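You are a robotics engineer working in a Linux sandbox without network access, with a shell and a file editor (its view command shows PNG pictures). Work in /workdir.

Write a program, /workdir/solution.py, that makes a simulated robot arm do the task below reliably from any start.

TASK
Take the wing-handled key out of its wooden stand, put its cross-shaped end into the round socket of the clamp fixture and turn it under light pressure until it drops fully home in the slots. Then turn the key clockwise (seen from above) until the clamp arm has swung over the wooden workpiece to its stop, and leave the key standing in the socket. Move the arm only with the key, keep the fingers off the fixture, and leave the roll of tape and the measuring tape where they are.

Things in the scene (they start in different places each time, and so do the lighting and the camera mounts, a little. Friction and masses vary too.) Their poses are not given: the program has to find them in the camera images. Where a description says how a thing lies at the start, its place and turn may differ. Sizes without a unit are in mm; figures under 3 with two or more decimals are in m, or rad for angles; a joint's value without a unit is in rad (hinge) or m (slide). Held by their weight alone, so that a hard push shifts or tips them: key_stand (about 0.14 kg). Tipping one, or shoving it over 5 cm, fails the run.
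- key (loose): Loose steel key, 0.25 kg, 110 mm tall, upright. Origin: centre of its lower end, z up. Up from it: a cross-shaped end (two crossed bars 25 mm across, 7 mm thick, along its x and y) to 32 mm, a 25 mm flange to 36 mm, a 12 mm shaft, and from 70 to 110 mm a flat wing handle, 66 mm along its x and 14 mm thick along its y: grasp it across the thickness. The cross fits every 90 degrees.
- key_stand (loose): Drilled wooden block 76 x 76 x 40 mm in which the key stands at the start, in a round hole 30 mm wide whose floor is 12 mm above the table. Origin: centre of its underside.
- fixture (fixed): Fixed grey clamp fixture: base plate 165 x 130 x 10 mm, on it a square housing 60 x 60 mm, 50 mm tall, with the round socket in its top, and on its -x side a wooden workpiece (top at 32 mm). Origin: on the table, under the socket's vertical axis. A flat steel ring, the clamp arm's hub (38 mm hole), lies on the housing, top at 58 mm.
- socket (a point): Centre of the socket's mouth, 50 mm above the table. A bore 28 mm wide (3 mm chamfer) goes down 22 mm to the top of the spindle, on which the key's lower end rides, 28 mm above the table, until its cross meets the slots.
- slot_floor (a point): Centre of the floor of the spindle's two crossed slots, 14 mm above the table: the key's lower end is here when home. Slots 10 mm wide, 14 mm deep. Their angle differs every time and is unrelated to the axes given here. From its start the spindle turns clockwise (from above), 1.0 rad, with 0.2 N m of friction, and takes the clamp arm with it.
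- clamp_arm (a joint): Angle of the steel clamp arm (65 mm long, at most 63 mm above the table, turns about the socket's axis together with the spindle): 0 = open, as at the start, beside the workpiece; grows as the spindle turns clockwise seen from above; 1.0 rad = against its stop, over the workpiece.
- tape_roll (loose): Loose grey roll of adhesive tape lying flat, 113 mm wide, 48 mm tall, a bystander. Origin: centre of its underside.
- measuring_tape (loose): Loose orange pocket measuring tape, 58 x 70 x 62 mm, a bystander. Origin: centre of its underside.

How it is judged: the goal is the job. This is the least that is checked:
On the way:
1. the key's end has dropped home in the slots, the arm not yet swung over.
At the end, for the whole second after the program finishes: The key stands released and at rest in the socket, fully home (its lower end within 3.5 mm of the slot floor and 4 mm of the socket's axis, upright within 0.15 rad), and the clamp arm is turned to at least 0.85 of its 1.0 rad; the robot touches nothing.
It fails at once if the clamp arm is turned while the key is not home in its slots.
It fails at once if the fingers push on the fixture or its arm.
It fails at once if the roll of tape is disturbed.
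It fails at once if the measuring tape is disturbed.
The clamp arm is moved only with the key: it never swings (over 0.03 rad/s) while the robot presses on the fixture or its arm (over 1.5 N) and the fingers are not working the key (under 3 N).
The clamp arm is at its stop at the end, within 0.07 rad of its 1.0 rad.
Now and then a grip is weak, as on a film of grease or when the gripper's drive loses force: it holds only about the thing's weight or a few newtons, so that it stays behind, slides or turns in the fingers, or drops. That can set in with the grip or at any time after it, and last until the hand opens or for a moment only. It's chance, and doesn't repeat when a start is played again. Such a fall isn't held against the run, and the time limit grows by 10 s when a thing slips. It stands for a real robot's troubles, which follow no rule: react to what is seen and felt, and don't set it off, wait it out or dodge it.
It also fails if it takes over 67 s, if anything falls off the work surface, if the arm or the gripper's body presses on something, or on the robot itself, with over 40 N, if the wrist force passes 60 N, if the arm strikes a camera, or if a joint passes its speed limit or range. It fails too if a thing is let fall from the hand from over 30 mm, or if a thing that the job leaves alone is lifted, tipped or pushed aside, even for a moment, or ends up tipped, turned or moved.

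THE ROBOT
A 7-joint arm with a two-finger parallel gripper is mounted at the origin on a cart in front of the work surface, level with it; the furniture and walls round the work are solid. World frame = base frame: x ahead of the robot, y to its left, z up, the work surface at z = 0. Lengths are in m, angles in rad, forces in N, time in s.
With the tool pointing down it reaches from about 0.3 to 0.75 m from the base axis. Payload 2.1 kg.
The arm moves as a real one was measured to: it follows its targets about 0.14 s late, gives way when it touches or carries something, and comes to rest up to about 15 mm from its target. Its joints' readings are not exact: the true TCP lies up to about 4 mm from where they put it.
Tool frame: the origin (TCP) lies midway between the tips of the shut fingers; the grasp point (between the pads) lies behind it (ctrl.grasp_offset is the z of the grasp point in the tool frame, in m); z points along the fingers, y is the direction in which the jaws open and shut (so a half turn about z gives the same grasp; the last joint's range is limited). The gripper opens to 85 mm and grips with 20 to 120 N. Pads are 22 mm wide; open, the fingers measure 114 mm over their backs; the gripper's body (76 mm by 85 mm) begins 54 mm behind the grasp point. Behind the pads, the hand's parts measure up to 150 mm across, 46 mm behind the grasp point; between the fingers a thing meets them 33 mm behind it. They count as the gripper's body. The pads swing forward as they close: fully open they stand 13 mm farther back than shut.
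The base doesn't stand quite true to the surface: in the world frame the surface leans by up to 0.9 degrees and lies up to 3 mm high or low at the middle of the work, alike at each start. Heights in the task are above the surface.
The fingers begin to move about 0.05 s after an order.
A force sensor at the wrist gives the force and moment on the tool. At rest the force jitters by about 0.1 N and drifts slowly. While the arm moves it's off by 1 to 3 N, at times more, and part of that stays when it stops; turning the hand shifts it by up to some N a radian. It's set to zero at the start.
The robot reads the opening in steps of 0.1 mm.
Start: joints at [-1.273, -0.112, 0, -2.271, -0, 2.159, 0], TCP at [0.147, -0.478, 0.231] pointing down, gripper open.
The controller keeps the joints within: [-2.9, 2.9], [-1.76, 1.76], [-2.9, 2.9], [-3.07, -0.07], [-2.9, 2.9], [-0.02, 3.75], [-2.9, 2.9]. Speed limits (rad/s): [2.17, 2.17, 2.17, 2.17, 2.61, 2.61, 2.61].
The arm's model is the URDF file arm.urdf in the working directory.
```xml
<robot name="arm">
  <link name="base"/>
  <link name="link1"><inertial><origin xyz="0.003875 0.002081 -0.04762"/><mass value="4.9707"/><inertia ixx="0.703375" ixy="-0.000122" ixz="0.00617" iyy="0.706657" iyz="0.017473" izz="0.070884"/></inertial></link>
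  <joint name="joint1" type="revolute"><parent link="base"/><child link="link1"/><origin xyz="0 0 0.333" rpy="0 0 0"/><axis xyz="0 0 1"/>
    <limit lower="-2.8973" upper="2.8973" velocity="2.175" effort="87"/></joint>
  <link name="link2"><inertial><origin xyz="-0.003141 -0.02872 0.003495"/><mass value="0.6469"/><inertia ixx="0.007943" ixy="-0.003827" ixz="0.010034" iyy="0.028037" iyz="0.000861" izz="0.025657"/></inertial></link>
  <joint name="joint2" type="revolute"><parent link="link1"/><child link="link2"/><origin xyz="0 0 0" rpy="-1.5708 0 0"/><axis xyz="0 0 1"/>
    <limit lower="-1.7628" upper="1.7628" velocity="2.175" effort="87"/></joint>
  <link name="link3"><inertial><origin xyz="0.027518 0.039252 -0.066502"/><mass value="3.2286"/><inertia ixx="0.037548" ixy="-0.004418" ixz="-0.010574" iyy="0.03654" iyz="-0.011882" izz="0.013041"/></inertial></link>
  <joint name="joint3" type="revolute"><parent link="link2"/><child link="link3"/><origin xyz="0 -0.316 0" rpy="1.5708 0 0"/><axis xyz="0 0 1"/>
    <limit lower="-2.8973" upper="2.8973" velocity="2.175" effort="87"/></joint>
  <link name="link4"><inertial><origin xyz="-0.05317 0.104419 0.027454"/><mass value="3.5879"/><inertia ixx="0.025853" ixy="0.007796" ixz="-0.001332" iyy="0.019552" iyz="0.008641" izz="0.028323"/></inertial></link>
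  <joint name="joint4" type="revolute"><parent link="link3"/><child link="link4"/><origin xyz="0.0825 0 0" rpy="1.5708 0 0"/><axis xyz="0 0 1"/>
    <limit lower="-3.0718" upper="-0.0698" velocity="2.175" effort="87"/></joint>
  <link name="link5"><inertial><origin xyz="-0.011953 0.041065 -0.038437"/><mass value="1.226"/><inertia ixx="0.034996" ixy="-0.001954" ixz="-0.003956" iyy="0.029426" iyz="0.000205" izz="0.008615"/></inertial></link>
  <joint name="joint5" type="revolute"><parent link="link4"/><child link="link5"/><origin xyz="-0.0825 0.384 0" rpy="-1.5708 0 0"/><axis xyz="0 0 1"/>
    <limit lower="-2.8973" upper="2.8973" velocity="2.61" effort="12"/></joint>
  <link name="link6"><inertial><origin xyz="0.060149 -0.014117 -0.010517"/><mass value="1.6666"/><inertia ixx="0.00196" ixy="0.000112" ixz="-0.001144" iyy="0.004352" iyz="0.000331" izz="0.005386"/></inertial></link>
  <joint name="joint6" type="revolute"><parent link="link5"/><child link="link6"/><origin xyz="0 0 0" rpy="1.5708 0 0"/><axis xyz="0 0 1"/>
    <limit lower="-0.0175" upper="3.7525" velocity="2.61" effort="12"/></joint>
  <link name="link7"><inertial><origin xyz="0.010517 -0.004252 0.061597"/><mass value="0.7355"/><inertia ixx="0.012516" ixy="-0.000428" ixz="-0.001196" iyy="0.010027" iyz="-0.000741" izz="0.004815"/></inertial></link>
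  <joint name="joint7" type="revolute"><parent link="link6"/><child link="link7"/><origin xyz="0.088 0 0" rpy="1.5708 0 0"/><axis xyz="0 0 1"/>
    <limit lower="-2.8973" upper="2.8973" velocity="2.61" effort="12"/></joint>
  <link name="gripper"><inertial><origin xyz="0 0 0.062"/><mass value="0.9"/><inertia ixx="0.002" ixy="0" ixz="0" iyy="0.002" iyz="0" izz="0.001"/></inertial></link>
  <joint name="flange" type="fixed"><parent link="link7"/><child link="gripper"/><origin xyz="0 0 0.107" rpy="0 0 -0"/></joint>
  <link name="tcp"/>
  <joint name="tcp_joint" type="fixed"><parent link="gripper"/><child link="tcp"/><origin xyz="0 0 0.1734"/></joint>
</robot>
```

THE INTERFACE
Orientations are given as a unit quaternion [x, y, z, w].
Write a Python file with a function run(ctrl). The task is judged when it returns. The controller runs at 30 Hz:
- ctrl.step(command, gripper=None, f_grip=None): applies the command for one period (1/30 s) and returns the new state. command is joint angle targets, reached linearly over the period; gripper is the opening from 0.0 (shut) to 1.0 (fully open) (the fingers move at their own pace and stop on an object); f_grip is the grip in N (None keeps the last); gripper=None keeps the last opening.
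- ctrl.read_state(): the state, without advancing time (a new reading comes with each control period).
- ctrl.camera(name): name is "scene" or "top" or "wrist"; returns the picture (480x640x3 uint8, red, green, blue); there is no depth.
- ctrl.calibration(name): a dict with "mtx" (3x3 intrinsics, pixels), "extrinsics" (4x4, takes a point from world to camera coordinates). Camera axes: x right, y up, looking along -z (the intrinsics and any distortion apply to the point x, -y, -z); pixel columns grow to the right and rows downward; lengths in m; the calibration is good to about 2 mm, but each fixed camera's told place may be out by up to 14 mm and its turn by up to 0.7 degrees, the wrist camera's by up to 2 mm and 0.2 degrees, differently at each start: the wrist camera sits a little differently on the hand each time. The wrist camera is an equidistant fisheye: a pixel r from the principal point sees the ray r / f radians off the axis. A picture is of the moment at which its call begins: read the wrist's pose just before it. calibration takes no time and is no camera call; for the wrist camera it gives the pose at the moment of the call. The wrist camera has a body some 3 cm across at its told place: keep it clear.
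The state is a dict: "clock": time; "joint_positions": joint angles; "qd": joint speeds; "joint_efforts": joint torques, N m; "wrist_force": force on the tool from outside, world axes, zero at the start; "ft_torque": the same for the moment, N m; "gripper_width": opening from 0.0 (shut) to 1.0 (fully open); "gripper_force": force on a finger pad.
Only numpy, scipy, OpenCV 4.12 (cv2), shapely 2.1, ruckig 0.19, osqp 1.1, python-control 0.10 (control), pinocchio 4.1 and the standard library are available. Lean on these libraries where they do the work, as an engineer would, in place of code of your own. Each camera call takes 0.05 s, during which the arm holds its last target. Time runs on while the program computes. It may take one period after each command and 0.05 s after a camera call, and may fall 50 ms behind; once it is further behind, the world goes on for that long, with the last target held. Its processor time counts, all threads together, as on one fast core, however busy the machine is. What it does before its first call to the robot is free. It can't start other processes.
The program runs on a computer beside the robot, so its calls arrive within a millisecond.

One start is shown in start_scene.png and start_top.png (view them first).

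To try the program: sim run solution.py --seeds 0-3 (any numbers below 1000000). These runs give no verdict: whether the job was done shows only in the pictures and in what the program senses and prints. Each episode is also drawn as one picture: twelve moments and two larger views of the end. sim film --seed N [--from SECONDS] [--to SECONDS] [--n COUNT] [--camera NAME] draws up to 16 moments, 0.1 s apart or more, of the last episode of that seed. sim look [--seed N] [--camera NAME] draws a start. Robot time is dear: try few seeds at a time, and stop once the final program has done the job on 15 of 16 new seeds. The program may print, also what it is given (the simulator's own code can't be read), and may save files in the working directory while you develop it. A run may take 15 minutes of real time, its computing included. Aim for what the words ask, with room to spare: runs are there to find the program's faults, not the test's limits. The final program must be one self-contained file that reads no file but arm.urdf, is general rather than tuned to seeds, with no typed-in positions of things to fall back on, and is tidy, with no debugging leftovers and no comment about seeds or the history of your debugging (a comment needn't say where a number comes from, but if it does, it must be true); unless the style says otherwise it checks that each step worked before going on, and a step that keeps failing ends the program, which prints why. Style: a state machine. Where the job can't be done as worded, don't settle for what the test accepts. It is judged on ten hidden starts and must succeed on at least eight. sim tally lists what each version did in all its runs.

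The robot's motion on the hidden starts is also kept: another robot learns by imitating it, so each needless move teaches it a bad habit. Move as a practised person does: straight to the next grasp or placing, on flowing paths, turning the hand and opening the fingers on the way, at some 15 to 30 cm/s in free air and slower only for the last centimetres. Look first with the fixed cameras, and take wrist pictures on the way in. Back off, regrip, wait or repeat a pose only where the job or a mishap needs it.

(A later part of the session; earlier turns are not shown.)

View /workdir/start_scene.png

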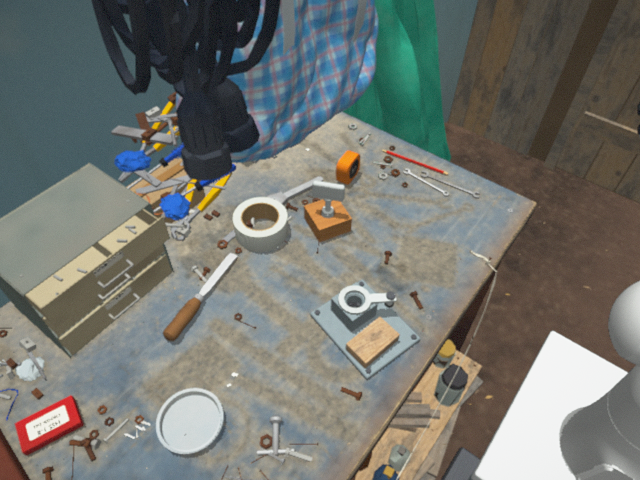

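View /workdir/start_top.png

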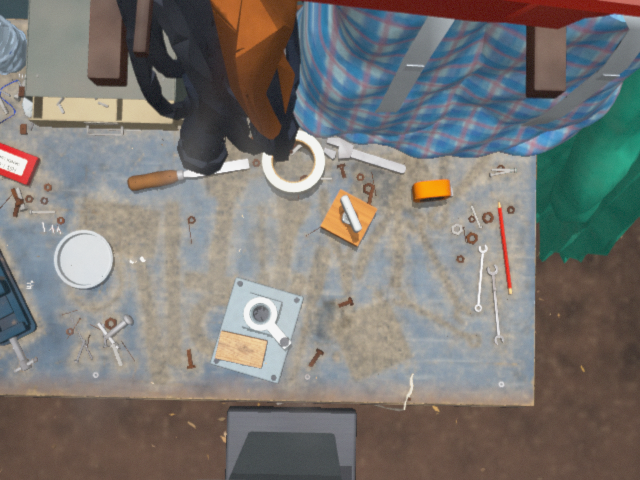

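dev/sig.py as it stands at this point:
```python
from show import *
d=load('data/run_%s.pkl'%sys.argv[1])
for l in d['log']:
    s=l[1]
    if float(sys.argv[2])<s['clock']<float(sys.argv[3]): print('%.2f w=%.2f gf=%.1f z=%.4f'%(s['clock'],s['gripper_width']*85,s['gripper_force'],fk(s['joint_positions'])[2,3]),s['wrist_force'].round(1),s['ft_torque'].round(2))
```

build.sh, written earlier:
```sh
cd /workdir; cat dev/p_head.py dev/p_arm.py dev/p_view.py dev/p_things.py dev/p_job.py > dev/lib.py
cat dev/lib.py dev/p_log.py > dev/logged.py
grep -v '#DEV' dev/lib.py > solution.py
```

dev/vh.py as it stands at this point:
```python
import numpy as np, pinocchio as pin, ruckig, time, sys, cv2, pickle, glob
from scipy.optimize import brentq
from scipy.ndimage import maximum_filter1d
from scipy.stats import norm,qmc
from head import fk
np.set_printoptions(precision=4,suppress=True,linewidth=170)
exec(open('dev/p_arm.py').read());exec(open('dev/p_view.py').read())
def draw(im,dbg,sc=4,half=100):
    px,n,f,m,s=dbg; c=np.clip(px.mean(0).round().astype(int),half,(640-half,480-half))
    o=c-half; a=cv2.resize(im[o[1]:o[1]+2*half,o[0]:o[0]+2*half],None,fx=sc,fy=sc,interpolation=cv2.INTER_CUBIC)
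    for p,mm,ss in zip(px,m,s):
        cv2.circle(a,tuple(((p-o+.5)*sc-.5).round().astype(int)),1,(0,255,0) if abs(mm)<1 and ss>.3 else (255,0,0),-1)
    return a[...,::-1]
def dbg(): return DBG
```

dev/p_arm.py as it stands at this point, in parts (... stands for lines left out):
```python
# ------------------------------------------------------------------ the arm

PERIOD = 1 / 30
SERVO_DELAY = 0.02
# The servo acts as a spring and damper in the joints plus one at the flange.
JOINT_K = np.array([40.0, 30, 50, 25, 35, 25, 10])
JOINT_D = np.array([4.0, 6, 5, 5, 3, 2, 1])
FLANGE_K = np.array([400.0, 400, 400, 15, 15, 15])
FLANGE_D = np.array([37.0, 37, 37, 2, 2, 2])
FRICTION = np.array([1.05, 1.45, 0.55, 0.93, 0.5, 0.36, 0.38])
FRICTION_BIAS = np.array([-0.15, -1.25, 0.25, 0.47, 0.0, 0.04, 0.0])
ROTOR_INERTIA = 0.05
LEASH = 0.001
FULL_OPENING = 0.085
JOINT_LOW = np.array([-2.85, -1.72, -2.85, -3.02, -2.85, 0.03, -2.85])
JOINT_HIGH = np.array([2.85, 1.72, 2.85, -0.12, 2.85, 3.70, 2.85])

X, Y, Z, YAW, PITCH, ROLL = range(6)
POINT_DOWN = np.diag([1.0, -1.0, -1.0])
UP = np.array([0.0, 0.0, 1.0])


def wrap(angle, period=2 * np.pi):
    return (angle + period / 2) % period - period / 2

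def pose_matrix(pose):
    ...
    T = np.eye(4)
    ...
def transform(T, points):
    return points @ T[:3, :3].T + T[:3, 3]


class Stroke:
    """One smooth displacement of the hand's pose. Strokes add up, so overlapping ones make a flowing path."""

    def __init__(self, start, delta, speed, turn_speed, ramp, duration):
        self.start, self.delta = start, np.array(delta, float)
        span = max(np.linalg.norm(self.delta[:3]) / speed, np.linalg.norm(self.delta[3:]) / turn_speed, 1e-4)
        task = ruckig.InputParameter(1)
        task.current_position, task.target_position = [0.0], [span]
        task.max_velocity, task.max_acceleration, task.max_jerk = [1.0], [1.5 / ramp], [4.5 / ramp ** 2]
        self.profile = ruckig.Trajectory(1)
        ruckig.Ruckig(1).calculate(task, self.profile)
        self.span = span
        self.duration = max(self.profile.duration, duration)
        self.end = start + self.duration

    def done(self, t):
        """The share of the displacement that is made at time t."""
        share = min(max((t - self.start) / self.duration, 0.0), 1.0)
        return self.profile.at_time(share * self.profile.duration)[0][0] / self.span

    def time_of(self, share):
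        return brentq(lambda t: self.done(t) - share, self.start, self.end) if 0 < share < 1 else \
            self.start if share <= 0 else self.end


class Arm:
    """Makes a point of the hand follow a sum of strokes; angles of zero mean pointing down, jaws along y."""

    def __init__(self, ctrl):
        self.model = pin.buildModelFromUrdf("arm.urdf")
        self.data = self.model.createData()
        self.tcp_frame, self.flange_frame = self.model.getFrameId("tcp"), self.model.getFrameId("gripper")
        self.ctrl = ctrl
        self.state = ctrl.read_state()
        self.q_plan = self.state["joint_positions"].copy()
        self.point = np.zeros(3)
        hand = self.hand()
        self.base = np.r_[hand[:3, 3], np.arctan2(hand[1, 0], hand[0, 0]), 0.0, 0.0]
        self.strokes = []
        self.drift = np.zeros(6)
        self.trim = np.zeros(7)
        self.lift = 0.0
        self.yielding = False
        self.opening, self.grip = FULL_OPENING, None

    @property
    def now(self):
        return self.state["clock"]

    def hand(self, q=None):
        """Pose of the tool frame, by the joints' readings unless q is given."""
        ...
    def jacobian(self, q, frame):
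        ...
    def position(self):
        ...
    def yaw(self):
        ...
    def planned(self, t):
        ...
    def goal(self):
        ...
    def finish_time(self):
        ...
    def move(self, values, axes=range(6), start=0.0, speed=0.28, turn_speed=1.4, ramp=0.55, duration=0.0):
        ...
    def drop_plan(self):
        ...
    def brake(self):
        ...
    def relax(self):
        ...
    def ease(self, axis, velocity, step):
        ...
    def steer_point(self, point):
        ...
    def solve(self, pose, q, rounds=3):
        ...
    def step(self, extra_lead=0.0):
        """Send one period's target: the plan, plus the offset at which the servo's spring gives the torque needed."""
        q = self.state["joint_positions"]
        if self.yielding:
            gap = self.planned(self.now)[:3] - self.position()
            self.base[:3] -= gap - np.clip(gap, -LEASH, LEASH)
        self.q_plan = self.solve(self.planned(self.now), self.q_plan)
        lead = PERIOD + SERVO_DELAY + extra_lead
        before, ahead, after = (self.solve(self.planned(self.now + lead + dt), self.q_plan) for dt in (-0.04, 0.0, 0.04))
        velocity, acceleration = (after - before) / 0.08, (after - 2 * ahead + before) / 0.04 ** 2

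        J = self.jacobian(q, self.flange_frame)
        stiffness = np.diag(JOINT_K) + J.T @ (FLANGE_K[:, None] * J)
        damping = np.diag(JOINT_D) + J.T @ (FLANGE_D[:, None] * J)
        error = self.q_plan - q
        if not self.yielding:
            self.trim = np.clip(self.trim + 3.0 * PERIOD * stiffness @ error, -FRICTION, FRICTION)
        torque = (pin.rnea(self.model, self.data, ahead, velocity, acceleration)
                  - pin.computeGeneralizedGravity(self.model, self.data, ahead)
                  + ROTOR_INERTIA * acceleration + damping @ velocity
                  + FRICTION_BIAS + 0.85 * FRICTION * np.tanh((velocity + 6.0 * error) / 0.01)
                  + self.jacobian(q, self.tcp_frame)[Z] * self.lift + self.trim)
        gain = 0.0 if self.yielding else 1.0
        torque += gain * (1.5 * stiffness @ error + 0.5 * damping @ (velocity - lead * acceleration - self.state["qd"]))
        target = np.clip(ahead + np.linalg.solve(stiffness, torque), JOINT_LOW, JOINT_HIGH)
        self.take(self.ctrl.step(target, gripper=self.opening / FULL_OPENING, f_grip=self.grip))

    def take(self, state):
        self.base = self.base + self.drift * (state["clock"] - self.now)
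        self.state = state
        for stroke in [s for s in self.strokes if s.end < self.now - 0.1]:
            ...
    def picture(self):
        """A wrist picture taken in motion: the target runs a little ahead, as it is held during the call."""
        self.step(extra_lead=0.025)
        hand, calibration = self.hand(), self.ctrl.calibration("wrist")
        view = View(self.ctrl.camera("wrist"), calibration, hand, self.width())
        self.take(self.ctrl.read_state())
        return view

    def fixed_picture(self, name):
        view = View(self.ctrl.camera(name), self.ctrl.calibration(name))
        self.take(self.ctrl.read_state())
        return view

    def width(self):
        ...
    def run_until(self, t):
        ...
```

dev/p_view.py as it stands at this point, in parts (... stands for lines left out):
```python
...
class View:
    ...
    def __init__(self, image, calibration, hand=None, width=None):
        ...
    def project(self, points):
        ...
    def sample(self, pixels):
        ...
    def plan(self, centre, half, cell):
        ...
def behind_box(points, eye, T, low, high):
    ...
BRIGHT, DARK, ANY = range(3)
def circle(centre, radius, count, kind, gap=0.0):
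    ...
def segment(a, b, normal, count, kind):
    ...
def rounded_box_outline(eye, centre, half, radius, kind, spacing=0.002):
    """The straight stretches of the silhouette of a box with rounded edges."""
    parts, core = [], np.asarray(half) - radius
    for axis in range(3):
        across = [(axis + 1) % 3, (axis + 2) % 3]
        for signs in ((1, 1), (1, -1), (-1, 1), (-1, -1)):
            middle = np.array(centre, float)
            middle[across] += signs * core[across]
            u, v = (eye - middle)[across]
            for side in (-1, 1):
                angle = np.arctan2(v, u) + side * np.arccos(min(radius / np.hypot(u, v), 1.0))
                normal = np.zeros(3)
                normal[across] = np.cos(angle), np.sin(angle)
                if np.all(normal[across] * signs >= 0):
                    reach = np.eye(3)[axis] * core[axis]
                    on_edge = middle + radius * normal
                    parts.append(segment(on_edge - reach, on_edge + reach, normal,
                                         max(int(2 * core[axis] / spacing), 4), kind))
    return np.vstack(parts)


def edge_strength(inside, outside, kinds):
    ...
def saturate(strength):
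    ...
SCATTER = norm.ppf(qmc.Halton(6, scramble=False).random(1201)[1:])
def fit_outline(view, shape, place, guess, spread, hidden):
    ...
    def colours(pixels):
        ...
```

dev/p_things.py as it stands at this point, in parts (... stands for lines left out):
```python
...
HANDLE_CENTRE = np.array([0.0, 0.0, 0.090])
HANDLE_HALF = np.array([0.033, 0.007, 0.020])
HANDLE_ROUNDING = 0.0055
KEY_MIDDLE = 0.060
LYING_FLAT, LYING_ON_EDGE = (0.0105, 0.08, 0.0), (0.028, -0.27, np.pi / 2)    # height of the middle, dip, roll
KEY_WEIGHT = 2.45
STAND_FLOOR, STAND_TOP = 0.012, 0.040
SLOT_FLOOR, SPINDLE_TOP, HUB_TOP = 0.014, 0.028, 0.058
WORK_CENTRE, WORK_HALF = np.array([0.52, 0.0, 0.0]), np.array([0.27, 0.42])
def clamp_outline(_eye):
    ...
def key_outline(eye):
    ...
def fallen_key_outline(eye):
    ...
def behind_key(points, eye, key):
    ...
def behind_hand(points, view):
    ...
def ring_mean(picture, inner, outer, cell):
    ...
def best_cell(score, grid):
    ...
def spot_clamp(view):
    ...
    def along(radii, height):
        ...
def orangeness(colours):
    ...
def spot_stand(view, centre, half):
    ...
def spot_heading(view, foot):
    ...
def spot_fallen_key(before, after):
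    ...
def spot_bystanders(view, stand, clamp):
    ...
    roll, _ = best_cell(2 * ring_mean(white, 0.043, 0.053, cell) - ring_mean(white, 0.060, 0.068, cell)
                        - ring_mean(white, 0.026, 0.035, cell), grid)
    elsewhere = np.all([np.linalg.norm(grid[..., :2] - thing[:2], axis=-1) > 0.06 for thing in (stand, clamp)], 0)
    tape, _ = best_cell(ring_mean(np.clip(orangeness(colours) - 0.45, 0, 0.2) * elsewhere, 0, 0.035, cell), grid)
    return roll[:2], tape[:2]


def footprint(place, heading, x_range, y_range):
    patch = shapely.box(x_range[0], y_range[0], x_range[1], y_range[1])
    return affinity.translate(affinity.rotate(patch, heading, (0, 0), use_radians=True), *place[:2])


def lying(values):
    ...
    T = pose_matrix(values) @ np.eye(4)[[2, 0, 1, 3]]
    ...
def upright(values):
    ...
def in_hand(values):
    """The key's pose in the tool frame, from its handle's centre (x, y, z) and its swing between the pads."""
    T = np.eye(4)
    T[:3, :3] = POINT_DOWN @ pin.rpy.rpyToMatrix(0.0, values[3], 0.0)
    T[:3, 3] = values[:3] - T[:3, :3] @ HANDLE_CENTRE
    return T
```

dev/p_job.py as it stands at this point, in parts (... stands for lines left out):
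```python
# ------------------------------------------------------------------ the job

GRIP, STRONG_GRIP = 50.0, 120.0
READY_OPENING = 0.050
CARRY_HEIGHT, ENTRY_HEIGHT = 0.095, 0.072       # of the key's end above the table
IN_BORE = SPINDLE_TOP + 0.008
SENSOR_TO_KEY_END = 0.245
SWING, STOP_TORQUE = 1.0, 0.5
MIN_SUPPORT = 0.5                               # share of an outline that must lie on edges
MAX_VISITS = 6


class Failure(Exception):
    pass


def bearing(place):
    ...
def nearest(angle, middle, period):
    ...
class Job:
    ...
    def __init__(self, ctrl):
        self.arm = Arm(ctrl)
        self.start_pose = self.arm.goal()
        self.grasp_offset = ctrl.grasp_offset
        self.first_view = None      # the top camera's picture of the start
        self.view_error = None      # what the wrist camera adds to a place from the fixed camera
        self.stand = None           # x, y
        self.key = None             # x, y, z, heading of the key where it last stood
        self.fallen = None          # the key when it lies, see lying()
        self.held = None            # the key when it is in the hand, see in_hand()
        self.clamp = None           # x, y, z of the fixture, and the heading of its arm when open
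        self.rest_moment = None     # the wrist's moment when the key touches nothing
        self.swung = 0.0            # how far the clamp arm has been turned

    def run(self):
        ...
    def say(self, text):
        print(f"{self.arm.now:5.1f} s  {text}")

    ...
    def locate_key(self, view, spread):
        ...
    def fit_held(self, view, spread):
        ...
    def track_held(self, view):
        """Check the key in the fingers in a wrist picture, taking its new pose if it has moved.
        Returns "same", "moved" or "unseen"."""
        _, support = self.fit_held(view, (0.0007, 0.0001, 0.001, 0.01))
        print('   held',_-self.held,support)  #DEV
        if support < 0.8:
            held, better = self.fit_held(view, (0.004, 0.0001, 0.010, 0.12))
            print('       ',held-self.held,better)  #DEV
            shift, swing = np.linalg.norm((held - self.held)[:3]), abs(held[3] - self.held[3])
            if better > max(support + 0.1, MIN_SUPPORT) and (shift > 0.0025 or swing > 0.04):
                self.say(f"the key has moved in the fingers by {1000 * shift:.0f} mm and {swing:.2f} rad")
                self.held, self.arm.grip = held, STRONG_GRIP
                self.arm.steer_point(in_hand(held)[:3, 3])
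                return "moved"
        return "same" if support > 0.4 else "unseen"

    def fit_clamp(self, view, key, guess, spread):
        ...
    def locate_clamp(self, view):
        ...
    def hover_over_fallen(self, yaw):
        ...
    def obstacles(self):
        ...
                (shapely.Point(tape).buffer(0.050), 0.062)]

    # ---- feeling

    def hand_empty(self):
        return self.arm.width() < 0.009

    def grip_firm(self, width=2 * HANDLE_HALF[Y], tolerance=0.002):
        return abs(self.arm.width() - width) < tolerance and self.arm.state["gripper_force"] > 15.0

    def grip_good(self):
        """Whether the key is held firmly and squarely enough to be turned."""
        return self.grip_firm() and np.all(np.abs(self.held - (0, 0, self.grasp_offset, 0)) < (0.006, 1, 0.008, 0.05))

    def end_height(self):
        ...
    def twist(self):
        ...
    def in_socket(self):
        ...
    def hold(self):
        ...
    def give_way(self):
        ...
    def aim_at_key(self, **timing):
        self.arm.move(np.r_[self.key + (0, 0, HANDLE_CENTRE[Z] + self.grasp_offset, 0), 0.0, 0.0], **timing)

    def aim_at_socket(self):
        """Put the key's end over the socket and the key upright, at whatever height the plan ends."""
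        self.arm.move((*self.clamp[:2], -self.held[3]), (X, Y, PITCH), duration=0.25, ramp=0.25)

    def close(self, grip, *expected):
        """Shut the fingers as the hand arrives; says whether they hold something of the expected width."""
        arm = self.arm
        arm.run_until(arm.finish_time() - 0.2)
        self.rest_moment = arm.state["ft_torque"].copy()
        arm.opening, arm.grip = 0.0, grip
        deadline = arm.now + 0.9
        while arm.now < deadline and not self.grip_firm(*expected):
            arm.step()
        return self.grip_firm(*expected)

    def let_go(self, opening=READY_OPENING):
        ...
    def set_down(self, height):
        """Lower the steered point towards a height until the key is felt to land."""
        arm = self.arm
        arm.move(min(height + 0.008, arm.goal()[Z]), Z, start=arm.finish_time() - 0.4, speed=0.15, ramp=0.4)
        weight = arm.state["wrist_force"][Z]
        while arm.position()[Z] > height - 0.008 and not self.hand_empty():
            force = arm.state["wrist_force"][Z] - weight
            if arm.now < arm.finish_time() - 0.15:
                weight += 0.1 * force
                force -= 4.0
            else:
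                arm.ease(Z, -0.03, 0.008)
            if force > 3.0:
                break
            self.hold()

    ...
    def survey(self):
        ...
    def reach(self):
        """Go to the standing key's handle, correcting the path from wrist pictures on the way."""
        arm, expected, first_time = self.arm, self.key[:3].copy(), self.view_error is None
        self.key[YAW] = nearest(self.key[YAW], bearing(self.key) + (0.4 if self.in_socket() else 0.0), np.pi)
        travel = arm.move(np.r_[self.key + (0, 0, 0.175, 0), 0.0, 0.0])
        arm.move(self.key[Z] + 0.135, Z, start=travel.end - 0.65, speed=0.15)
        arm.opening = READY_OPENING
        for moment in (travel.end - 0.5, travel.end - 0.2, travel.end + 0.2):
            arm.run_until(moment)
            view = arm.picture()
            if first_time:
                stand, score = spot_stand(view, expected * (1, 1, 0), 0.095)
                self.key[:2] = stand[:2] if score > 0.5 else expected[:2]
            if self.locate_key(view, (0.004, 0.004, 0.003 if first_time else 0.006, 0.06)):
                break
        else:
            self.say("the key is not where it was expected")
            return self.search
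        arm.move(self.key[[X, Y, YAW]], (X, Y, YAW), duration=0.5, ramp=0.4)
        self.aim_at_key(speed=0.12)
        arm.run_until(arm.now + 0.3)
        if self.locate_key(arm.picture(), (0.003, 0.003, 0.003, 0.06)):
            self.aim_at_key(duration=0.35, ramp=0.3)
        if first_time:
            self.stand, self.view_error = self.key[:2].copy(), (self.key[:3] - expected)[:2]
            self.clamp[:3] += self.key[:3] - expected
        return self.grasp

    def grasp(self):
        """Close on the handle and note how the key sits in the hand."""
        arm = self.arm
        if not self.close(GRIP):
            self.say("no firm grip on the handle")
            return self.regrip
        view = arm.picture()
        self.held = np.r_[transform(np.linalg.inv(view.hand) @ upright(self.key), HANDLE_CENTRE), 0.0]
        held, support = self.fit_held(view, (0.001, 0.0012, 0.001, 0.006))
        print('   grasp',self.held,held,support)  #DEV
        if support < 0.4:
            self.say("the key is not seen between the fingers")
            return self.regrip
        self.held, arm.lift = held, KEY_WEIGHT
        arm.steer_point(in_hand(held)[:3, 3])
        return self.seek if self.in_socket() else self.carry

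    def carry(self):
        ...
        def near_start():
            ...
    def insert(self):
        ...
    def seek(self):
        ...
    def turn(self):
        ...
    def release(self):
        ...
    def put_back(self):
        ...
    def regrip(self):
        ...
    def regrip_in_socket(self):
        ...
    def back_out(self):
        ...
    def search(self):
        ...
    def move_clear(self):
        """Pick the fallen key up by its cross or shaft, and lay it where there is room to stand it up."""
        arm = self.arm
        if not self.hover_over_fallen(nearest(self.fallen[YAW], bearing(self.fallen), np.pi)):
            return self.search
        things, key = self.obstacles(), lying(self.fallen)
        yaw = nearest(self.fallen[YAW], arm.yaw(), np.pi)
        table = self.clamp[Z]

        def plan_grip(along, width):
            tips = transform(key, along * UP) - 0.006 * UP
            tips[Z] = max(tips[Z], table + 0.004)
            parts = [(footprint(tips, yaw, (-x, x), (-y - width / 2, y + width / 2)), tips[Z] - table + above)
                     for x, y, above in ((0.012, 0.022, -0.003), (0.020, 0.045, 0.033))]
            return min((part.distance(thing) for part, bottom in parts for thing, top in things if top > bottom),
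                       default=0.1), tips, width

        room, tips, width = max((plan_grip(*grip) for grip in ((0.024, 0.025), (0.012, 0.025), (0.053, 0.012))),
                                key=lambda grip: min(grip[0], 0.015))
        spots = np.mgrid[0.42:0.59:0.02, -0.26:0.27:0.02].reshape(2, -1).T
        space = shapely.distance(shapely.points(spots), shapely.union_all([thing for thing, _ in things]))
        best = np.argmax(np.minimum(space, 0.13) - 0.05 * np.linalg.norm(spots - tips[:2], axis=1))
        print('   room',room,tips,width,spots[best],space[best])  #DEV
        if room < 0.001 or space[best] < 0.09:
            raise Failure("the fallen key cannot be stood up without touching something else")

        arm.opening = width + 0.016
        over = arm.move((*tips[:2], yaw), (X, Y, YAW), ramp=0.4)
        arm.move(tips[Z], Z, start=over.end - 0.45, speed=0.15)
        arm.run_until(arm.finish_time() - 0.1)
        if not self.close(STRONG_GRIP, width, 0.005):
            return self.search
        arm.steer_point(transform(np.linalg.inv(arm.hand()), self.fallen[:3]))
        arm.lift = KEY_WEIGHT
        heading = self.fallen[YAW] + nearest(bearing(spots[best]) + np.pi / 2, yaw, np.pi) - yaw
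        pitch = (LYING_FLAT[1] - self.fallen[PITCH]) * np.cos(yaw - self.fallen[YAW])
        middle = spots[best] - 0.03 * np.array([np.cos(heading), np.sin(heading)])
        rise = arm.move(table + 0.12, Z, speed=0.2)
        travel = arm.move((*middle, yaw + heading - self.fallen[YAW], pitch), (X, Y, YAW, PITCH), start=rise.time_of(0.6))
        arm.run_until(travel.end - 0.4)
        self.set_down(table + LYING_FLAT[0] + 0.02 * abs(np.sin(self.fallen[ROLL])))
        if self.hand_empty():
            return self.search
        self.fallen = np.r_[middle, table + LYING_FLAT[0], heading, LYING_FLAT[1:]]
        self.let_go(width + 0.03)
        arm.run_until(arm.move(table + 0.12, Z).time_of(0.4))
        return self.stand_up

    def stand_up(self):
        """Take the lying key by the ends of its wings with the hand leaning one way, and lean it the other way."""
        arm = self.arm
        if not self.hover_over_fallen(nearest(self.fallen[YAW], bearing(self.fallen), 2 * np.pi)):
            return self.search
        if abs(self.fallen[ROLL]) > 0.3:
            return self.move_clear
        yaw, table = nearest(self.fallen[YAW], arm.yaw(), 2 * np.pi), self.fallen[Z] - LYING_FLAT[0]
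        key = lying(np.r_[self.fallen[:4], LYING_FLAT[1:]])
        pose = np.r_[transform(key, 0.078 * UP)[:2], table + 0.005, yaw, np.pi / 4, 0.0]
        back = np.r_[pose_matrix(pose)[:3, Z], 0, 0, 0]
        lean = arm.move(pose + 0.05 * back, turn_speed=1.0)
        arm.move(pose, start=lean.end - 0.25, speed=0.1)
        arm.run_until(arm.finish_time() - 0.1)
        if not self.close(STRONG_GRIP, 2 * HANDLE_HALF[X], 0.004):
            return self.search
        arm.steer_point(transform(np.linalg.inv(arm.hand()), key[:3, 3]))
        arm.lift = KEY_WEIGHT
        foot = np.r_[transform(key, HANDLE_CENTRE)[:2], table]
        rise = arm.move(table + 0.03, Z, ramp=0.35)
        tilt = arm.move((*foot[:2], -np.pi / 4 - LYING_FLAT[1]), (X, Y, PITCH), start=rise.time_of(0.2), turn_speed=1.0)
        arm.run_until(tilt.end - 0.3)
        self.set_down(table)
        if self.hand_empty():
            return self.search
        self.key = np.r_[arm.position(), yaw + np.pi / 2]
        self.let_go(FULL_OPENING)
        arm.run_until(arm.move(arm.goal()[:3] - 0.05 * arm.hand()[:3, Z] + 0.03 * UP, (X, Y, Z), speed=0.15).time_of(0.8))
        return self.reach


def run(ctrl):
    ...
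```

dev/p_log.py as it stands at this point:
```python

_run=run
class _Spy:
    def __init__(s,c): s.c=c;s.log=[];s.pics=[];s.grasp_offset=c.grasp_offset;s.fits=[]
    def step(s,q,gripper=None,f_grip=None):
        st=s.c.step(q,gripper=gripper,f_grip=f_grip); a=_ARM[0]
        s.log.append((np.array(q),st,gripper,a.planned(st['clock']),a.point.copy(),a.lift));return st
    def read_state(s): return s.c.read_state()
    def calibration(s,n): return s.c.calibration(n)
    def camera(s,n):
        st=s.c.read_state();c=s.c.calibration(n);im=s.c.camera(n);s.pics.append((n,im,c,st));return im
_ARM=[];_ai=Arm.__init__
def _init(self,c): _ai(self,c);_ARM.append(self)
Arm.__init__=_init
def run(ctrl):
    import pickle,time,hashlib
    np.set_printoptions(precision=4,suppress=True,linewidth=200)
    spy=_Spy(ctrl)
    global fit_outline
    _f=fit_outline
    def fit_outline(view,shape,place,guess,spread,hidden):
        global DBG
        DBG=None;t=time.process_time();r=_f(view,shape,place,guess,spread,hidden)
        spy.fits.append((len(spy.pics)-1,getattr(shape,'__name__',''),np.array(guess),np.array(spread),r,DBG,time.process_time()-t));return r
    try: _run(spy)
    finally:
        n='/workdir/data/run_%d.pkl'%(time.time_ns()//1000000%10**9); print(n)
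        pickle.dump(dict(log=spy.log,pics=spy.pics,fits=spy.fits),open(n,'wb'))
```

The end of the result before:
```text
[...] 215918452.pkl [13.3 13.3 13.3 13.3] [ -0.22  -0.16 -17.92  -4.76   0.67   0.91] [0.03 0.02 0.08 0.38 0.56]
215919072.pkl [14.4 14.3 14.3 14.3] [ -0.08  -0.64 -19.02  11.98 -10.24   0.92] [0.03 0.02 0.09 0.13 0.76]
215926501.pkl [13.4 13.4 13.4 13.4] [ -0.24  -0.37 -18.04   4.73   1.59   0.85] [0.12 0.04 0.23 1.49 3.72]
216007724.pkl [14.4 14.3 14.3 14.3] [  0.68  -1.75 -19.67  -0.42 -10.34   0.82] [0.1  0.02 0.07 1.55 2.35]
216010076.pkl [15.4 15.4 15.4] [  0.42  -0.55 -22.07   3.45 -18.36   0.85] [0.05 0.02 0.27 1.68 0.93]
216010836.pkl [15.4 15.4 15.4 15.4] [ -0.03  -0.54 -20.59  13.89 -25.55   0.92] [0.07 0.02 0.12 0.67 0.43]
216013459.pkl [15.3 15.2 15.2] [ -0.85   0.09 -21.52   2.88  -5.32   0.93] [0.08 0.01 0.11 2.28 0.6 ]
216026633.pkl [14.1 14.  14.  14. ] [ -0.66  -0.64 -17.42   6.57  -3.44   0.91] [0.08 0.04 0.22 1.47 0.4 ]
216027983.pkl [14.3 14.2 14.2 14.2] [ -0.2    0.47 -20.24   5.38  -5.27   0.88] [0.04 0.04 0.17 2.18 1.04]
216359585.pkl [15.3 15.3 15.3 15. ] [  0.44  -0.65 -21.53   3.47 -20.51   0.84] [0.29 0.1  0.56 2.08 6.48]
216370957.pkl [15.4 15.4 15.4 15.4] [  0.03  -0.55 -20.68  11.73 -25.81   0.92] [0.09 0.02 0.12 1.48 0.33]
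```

```bash
cd /workdir; sim film --seed 33 --from 27.5 --to 33 --n 12 --camera wrist; python3 dev/sig.py 216359585 28.3 29.7 | awk 'NR%2==0'
```

```text
picture: /workdir/pics/part_1_33.png
28.34 w=85.03 gf=0.0 z=0.0392 [-0.7 -1.1 -0. ] [-1.24  0.59 -0.  ]
28.41 w=85.03 gf=0.0 z=0.0379 [-0.2 -1.4 -0.2] [-1.23  0.56 -0.02]
28.48 w=85.03 gf=0.0 z=0.0369 [-0.6 -0.4  0.1] [-1.16  0.56  0.01]
28.54 w=85.03 gf=0.0 z=0.0349 [-0.2 -0.5  0.1] [-1.16  0.55 -0.01]
28.61 w=85.03 gf=0.0 z=0.0318 [-0.9 -0.3  1. ] [-1.17  0.55 -0.  ]
28.68 w=85.03 gf=0.0 z=0.0276 [-0.7 -1.4  0.3] [-1.17  0.57  0.01]
28.74 w=85.03 gf=0.0 z=0.0229 [-0.7 -0.6 -0.3] [-1.17  0.56  0.01]
28.81 w=85.03 gf=0.0 z=0.0182 [-0.9  1.3 -1.3] [-1.17  0.57 -0.  ]
28.88 w=85.03 gf=0.0 z=0.0140 [-0.1 -0.4 -0.6] [-1.17  0.56 -0.  ]
28.94 w=85.03 gf=0.0 z=0.0104 [0.4 0.4 0.1] [-1.16  0.56  0.  ]
29.01 w=85.03 gf=0.0 z=0.0077 [-0.5 -0.  -0.4] [-1.16  0.56  0.  ]
29.07 w=85.03 gf=0.0 z=0.0057 [-0.4  0.2 -0.8] [-1.16  0.56  0.01]
29.14 w=85.03 gf=0.0 z=0.0046 [-0.2 -0.1 -0.3] [-1.16  0.55  0.  ]
29.21 w=85.03 gf=0.0 z=0.0042 [-0.4 -0.1 -0.3] [-1.16  0.56 -0.  ]
29.27 w=83.62 gf=0.0 z=0.0042 [-0.4 -0.5  0.1] [-1.21  0.57 -0.01]
29.34 w=75.17 gf=8.1 z=0.0045 [-3.5 -3.5 14.3] [0.56 0.01 0.22]
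29.41 w=66.01 gf=5.8 z=0.0066 [-6.4 -2.7 11.6] [0.32 1.01 0.89]
29.48 w=62.72 gf=134.8 z=0.0075 [-1.1 -1.5  4.7] [-0.45  0.44 -0.01]
29.54 w=62.72 gf=133.1 z=0.0078 [-2.4 -2.2  1. ] [-1.33  1.05  0.32]
29.61 w=62.72 gf=131.9 z=0.0087 [-0.3 -1.2 -3. ] [-1.76  0.87 -0.01]
29.68 w=62.72 gf=131.9 z=0.0116 [-0.1 -0.7 -3.9] [-1.64  0.82 -0.01]
```

View /workdir/pics/part_1_33.png

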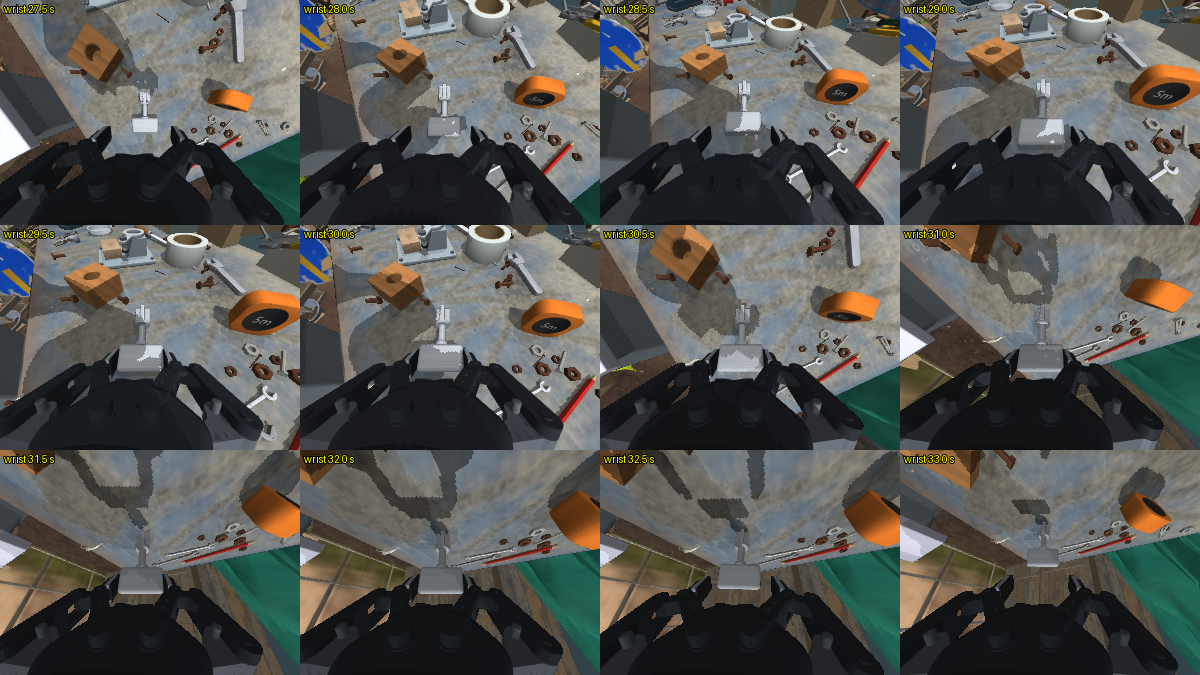

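```bash
cd /workdir; python3 - <<'E'
def rep(a,b,n=1):
    global s
    assert s.count(a)==n,(a,s.count(a))
    s=s.replace(a,b)
s=open('dev/p_arm.py').read()
rep('''    @property
    def now(self):
        return self.state["clock"]

''','')
rep('''        self.q_plan = self.state["joint_positions"].copy()
''','''        self.now = 0.0                  # the plan's time, which stands still while the program computes
        self.q_plan = self.state["joint_positions"].copy()
        self.target = self.q_plan.copy()
''')
rep('''        target = np.clip(ahead + np.linalg.solve(stiffness, torque), JOINT_LOW, JOINT_HIGH)
        self.take(self.ctrl.step(target, gripper=self.opening / FULL_OPENING, f_grip=self.grip))

    def take(self, state):
        self.base = self.base + self.drift * (state["clock"] - self.now)
        self.state = state
''','''        target = np.clip(ahead + np.linalg.solve(stiffness, torque), JOINT_LOW, JOINT_HIGH)
        self.target = self.target + np.clip(target - self.target, -MAX_TARGET_STEP, MAX_TARGET_STEP)
        self.take(self.ctrl.step(self.target, gripper=self.opening / FULL_OPENING, f_grip=self.grip), PERIOD)

    def take(self, state, elapsed):
        self.state, self.now, self.base = state, self.now + elapsed, self.base + self.drift * elapsed
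''')
rep("self.take(self.ctrl.read_state())","self.take(self.ctrl.read_state(), CAMERA_TIME)",2)
rep("extra_lead=0.025","extra_lead=CAMERA_TIME / 2")
rep("SERVO_DELAY = 0.02\n","CAMERA_TIME = 0.05\nSERVO_DELAY = 0.02\n")
rep("\nX, Y, Z, YAW","MAX_TARGET_STEP = 0.85 * PERIOD * np.array([2.17, 2.17, 2.17, 2.17, 2.61, 2.61, 2.61])\n\nX, Y, Z, YAW")
open('dev/p_arm.py','w').write(s)

s=open('dev/p_view.py').read()
rep("max(int(2 * core[axis] / spacing), 4)","max(int(2 * core[axis] / spacing), 10)")
open('dev/p_view.py','w').write(s)

s=open('dev/p_things.py').read()
rep('''from its handle's centre (x, y, z) and its swing between the pads."""''','''from its handle's centre (x, y, z), its swing between the pads and its lean."""''')
rep("rpyToMatrix(0.0, values[3], 0.0)","rpyToMatrix(values[4], values[3], 0.0)")
rep('''def footprint(''','''def spot_clutter(view):
    """Points on the larger pale things that lie about."""
    colours, grid = view.plan(WORK_CENTRE, WORK_HALF, 0.004)
    white = colours.min(-1)
    pale = cv2.morphologyEx((white > 1.35 * np.median(white)).astype(np.uint8), cv2.MORPH_OPEN, np.ones((5, 5)))
    return grid[::2, ::2, :2][pale[::2, ::2] > 0]


def footprint(''')
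open('dev/p_things.py','w').write(s)

s=open('dev/p_job.py').read()
rep("READY_OPENING = 0.050\n","READY_OPENING = 0.050\nGRASP_HEIGHT = 0.097                            # of the pads' middle on the key; a deeper grip splays the pads\n")
rep("self.grasp_offset = ctrl.grasp_offset","self.tcp_height = GRASP_HEIGHT + ctrl.grasp_offset")
rep("(0, 0, HANDLE_CENTRE[Z] + self.grasp_offset, 0)","(0, 0, self.tcp_height, 0)")
rep('''        return self.grip_firm() and np.all(np.abs(self.held - (0, 0, self.grasp_offset, 0)) < (0.006, 1, 0.008, 0.05))''',
'''        x, _, z, swing, _ = self.held - (0, 0, self.tcp_height - HANDLE_CENTRE[Z], 0, 0)
        return self.grip_firm() and abs(x) < 0.006 and abs(z) < 0.009 and abs(swing) < 0.05''')
rep('''print(f"{self.arm.now:5.1f} s  {text}")''','''print(f"{self.arm.state['clock']:5.1f} s  {text}")''')
rep("(0.0007, 0.0001, 0.001, 0.01)","(0.0007, 0.0001, 0.001, 0.01, 0.003)")
rep("(0.004, 0.0001, 0.010, 0.12)","(0.004, 0.0001, 0.010, 0.12, 0.005)")
rep("HANDLE_CENTRE), 0.0]\n","HANDLE_CENTRE), 0.0, 0.0]\n")
rep("(0.001, 0.0012, 0.001, 0.006)","(0.001, 0.0012, 0.0025, 0.008, 0.008)")
rep('''        arm.steer_point(in_hand(held)[:3, 3])
        return self.seek''','''        arm.steer_point(in_hand(held)[:3, 3])
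        self.key[:3] = arm.position()
        return self.seek''')
rep("return self.arm.width() < 0.009","return self.arm.width() < 0.006")
rep("tolerance=0.002)","tolerance=0.003)")
rep('''            if first_time:
                stand, score = spot_stand(view, expected * (1, 1, 0), 0.095)
                self.key[:2] = stand[:2] if score > 0.5 else expected[:2]
            if self.locate_key(view, (0.004, 0.004, 0.003 if first_time else 0.006, 0.06)):
                break
        else:
            self.say("the key is not where it was expected")
            return self.search
        arm.move(self.key[[X, Y, YAW]], (X, Y, YAW), duration=0.5, ramp=0.4)
''','''            if first_time:
                stand, score = spot_stand(view, expected * (1, 1, 0), 0.095)
                self.key[:2] = stand[:2] if score > 0.5 else self.key[:2]
            seen = self.locate_key(view, (spread, spread, 0.003 if first_time else 0.006, 0.06))
            arm.move(self.key[[X, Y, YAW]], (X, Y, YAW), duration=0.5, ramp=0.4)
            if seen:
                break
        else:
            self.say("the key is not where it was expected")
            return self.search
''')
rep('''        for moment in (travel.end - 0.5, travel.end - 0.2, travel.end + 0.2):
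            arm.run_until(moment)''','''        for moment, spread in ((-0.45, 0.004), (-0.2, 0.006), (0.2, 0.010)):
            arm.run_until(travel.end + moment)''')
rep("min(height + 0.008, arm.goal()[Z])","min(height + 0.015, arm.goal()[Z])")
rep('''        space = shapely.distance(shapely.points(spots), shapely.union_all([thing for thing, _ in things]))
''','''        clutter = shapely.multipoints(spot_clutter(self.first_view) + self.view_error)
        space = np.nanmin([shapely.distance(shapely.points(spots), thing) for thing, _ in [*things, (clutter, 0)]], 0)
''')
rep("self.close(STRONG_GRIP, width, 0.005)","self.close(GRIP, width, 0.006)")
rep("self.close(STRONG_GRIP, 2 * HANDLE_HALF[X], 0.004)","self.close(GRIP, 2 * HANDLE_HALF[X], 0.006)")
s=s.replace("self.close(GRIP, ","self.close(").replace("self.close(GRIP)","self.close()")
rep("def close(self, grip, *expected)","def close(self, *expected)");rep("arm.opening, arm.grip = 0.0, grip","arm.opening, arm.grip = 0.0, GRIP")
rep("table + 0.005, yaw","table + 0.0075, yaw")
rep("transform(key, 0.078 * UP)","transform(key, 0.076 * UP)")
rep('''        arm.run_until(arm.move(arm.goal()[:3] - 0.05 * arm.hand()[:3, Z] + 0.03 * UP, (X, Y, Z), speed=0.15).time_of(0.8))
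''','''        away = arm.move(arm.goal()[:3] - 0.04 * arm.hand()[:3, Z] + 0.04 * UP, (X, Y, Z), speed=0.15)
        arm.run_until(arm.move(0.0, PITCH, start=away.time_of(0.3), turn_speed=1.0).time_of(0.6))
''')
rep("MAX_VISITS = 6","MAX_VISITS = 5")
open('dev/p_job.py','w').write(s)
s=open('dev/p_log.py').read()
rep("a.planned(st['clock'])","a.planned(a.now+PERIOD)")
open('dev/p_log.py','w').write(s)
E
sh dev/build.sh; cat dev/lib.py dev/p_drop.py dev/p_log.py > dev/drop.py; sim run dev/drop.py --seeds 30,34,35 | grep -v -e '^       held' -e '^          ' -e printed
```

```text
seed 30: ran (36.38 s, 0.5 s of it while the program computed)
  peaks (forces smoothed over 0.04 s; joint_speed as a share of its limit): {'wrist_N': 9.78, 'joint_speed': 0.63}
      0.0 s  survey
      0.1 s  reach
       key [ 0.4747  0.1311  0.0126 -0.0826] 0.5822784810126582 [0.0007 0.0003 0.0028 0.0188] [ 0.0027 -0.0029  0.0006 -0.0826]
       key [ 0.475   0.1306  0.0113 -0.0734] 0.753968253968254 [0.0003 0.0001 0.0006 0.0044] [ 0.0004 -0.0004 -0.0013  0.0092]
      3.2 s  grasp
       grasp [-0.0003  0.0007 -0.0116  0.      0.    ] [ 0.0002 -0.     -0.0109  0.0054 -0.0041] 0.85
      4.1 s  carry
    FORCED DROP at 0.4899446671752162 [ 0.4668 -0.0034  0.0944]
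      5.7 s  the key has left the fingers
      5.7 s  search
       spot [ 0.428  -0.038   0.0105  4.1888  0.08    0.    ] 1943.087
      8.8 s  move_clear
       fallen [ 0.4385 -0.0234  0.0113  4.1637  0.0207  0.1304] 0.8192771084337349 [0.0002 0.0002 0.0009 0.0033 0.0151 0.0408] [-0.0026  0.0039  0.0015 -0.025  -0.0593  0.1304]
       room 0.0495824582499489 [0.4573 0.0073 0.006 ] 0.025 [0.56 0.02] 0.09452886087379224
     16.8 s  stand_up
       fallen [0.5601 0.0441 0.0086 4.7356 0.0509 0.0017] 0.7419354838709677 [0.0001 0.0002 0.0012 0.003  0.0238 0.0232] [ 0.0012 -0.0059 -0.0012 -0.0125 -0.0291  0.0017]
     26.1 s  reach
       key [0.5644 0.0213 0.0008 0.0386] 0.7867647058823529 [0.0003 0.0001 0.001  0.0054] [ 0.0035  0.0071 -0.0073  0.0154]
       key [0.5649 0.0221 0.0005 0.0281] 0.816 [0.0003 0.0001 0.0007 0.0044] [ 0.0005  0.0008 -0.0003 -0.0105]
     27.8 s  grasp
       grasp [-0.0005 -0.0005 -0.0113  0.      0.    ] [ 0.0001 -0.0003 -0.0116  0.0041 -0.006 ] 0.9620253164556962
     28.8 s  carry
       clamp [ 0.4573 -0.1442  0.0004  4.2335] 0.6607142857142857 [0.0003 0.0002 0.0014 0.0065] [-0.0017 -0.0008  0.0012 -0.0251]
     30.4 s  insert
       clamp [ 0.4578 -0.143   0.0003  4.237 ] 0.8865979381443299 [0.0002 0.0001 0.0009 0.0052] [ 0.0004  0.0011 -0.0001  0.0035]
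     31.4 s  seek
       seek 0.02943377046145498 0.0005762420020959443 0.01578297083935717
     32.0 s  turn
       turn 1.0599988385794767 1.2702946397070158
     34.0 s  release
       key [ 0.4573 -0.1451  0.016  -1.2422] 0.7633587786259542 [0.0001 0.0003 0.0008 0.0052] [-0.0002  0.0009 -0.0002  0.0387]
        [ 0.4568 -0.1447  0.0026  3.2264] 0.9363636363636364 [0.0001 0.0002 0.0007 0.0048]
     35.1 s  clamp arm at 1.01 rad, key's end 16 mm above the table
     35.1 s  done: the key stands home in the socket and the clamp arm is at its stop
    /workdir/data/run_216568229.pkl
seed 34: ran (37.31 s, 0.61 s of it while the program computed)
  peaks (forces smoothed over 0.04 s; joint_speed as a share of its limit): {'wrist_N': 9.64, 'joint_speed': 0.64}
      0.0 s  survey
      0.1 s  reach
       key [ 0.5286  0.0523  0.0127 -0.1854] 0.8617021276595744 [0.0005 0.0002 0.0018 0.0109] [ 0.0026 -0.0017  0.0007  0.024 ]
       key [ 0.5286  0.0521  0.0144 -0.1738] 0.9603174603174603 [0.0002 0.0001 0.0006 0.0036] [-0.0001 -0.0001  0.0017  0.0116]
      3.1 s  grasp
       grasp [-0.0004  0.0006 -0.0114  0.      0.    ] [-0.0001  0.0006 -0.0113  0.0026 -0.0024] 0.8876404494382022
      4.0 s  carry
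    FORCED DROP at 0.7351531546763772 [ 0.4606 -0.0417  0.0971]
       clamp [ 0.4361 -0.0751  0.0022  4.2818] 0.6886792452830188 [0.0003 0.0002 0.0012 0.0062] [-0.0005  0.0008 -0.0003 -0.0117]
      5.5 s  insert
      5.5 s  the key has left the fingers
      5.6 s  regrip_in_socket
      5.6 s  regrip
       key [ 0.4346 -0.0744  0.0222  0.0406] 0.3188405797101449 [0.0003 0.0002 0.001  0.0108] [-0.0015  0.0006 -0.0039  0.2137]
      6.1 s  the key is not where it was expected
      6.1 s  search
       spot [ 0.332  -0.27    0.0105  1.5359  0.08    0.    ] 1848.2839
      9.1 s  move_clear
       fallen [ 0.3366 -0.2554  0.0127  1.4743  0.0942  0.0698] 0.7123287671232876 [0.0002 0.0002 0.001  0.0057 0.0196 0.0734] [-0.002   0.0005  0.0001 -0.0616  0.0142  0.0698]
       room 0.12273369025016846 [ 0.3331 -0.2911  0.0101] 0.025 [ 0.48 -0.26] 0.12424216639504912
     16.2 s  stand_up
       fallen [ 0.4687 -0.282   0.0117  1.0699  0.0547  0.0117] 0.7670454545454546 [0.0002 0.0002 0.0013 0.0035 0.0267 0.026 ] [ 0.003   0.0044 -0.001  -0.0044 -0.0253  0.0117]
     25.4 s  reach
       key [ 0.4868 -0.2639  0.0101 -0.4916] 0.6323529411764706 [0.0004 0.0002 0.0012 0.0068] [ 0.0043 -0.0076 -0.0018  0.0093]
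       key [ 0.4819 -0.262   0.0061 -0.4996] 0.7786259541984732 [0.0003 0.0003 0.0014 0.0051] [-0.0049  0.0019 -0.0039 -0.008 ]
     27.2 s  grasp
       grasp [-0.0004  0.0004 -0.0112  0.      0.    ] [-0.0001  0.0005 -0.0105  0.0009 -0.0031] 0.875
     28.1 s  carry
       clamp [ 0.436  -0.0757  0.0019  4.2825] 0.8333333333333334 [0.0002 0.0002 0.001  0.0051] [-0.0001 -0.0006 -0.0003  0.0008]
     29.7 s  insert
       clamp [ 0.436  -0.0758  0.0018  4.2809] 0.88 [0.0002 0.0002 0.0009 0.0051] [ 0.     -0.0002 -0.0001 -0.0016]
     30.7 s  seek
       seek 0.02976390767261422 1.0625095901037167 0.016371031956925422
     33.2 s  turn
       turn 1.0225867284702823 1.1034777374724238
     34.9 s  release
       key [ 0.4353 -0.075   0.0195 -0.5135] 0.7307692307692307 [0.0003 0.0003 0.001  0.0055] [-0.0009  0.0018  0.0018  0.0352]
        [ 0.4358 -0.0759  0.0027  3.2788] 0.8785046728971962 [0.0002 0.0002 0.0008 0.0048]
     36.0 s  clamp arm at 1.00 rad, key's end 18 mm above the table
     36.0 s  done: the key stands home in the socket and the clamp arm is at its stop
    /workdir/data/run_216564752.pkl
seed 35: ran (36.07 s, 0.5 s of it while the program computed)
  peaks (forces smoothed over 0.04 s; joint_speed as a share of its limit): {'wrist_N': 8.55, 'joint_speed': 0.77}
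      0.0 s  survey
      0.1 s  reach
       key [ 0.5433 -0.2177  0.014   0.7581] 0.8920863309352518 [0.0004 0.0002 0.001  0.0046] [ 0.0013  0.0023  0.002  -0.0099]
       key [ 0.5428 -0.2179  0.015   0.7591] 0.9682539682539683 [0.0002 0.0001 0.0006 0.0035] [-0.0005 -0.0002  0.001   0.001 ]
      2.5 s  grasp
       grasp [-0.0007 -0.0003 -0.0115  0.      0.    ] [-0.0007 -0.0006 -0.0108  0.0044 -0.0039] 0.925
      3.4 s  carry
    FORCED DROP at 0.29205105632669826 [ 0.5432 -0.1211  0.0975]
      4.9 s  the key has left the fingers
      4.9 s  search
       spot [ 0.57   -0.038   0.0105  1.2566  0.08    0.    ] 1925.7482
      8.6 s  move_clear
       fallen [ 0.5717 -0.0335  0.0092  1.2062  0.0614  0.0093] 0.6505376344086021 [0.0002 0.0002 0.0013 0.0032 0.0268 0.0283] [ 0.0009 -0.0036 -0.0043 -0.0504 -0.0186  0.0093]
       room 0.029891125461947533 [ 0.5589 -0.0671  0.007 ] 0.025 [ 0.42 -0.1 ] 0.11716021909214928
     17.2 s  stand_up
       fallen [ 0.4137 -0.1289  0.0109  1.3249  0.0745 -0.0129] 0.8333333333333334 [0.0001 0.0002 0.0011 0.0027 0.0233 0.0235] [ 0.0007  0.0003 -0.0026 -0.0122 -0.0055 -0.0129]
     24.3 s  reach
       key [ 0.4235 -0.0972  0.0023 -0.2376] 0.84375 [0.0004 0.0001 0.0011 0.0058] [ 0.0028  0.0029 -0.0073  0.0083]
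       key [ 0.4243 -0.0977  0.001  -0.2421] 0.896 [0.0003 0.0002 0.0009 0.0047] [ 0.0008 -0.0005 -0.0013 -0.0045]
     26.1 s  grasp
       grasp [-0.0005  0.0004 -0.0114  0.      0.    ] [-0.0004 -0.0003 -0.0104  0.0009 -0.0066] 0.9620253164556962
     27.0 s  carry
       clamp [ 0.549   0.1067 -0.0006  4.5271] 0.8631578947368421 [0.0003 0.0002 0.001  0.0055] [ 0.0022 -0.0074 -0.0036 -0.0806]
     28.8 s  insert
       clamp [ 0.5493  0.1065 -0.0016  4.5295] 0.8787878787878788 [0.0002 0.0002 0.0008 0.0052] [ 0.0002 -0.0002 -0.001   0.0024]
     29.9 s  seek
       seek 0.02784355836384088 0.8632015803434628 0.014077728611441466
     32.0 s  turn
       turn 1.0121965986300414 1.0943005546172664
     33.6 s  release
       key [ 0.5499  0.1057  0.0132 -0.4366] 0.816793893129771 [0.0002 0.0002 0.0009 0.005 ] [-0.0005  0.0008  0.0008  0.0458]
        [ 0.5492  0.1059 -0.001   3.549 ] 0.908256880733945 [0.0002 0.0002 0.0008 0.0048]
     34.8 s  clamp arm at 0.98 rad, key's end 15 mm above the table
     34.8 s  done: the key stands home in the socket and the clamp arm is at its stop
    /workdir/data/run_216560655.pkl
seed 30 drawn, picture: /workdir/pics/film_55_30.png
seed 34 drawn, picture: /workdir/pics/film_55_34.png
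seed 35 drawn, picture: /workdir/pics/film_55_35.png
3 run
```

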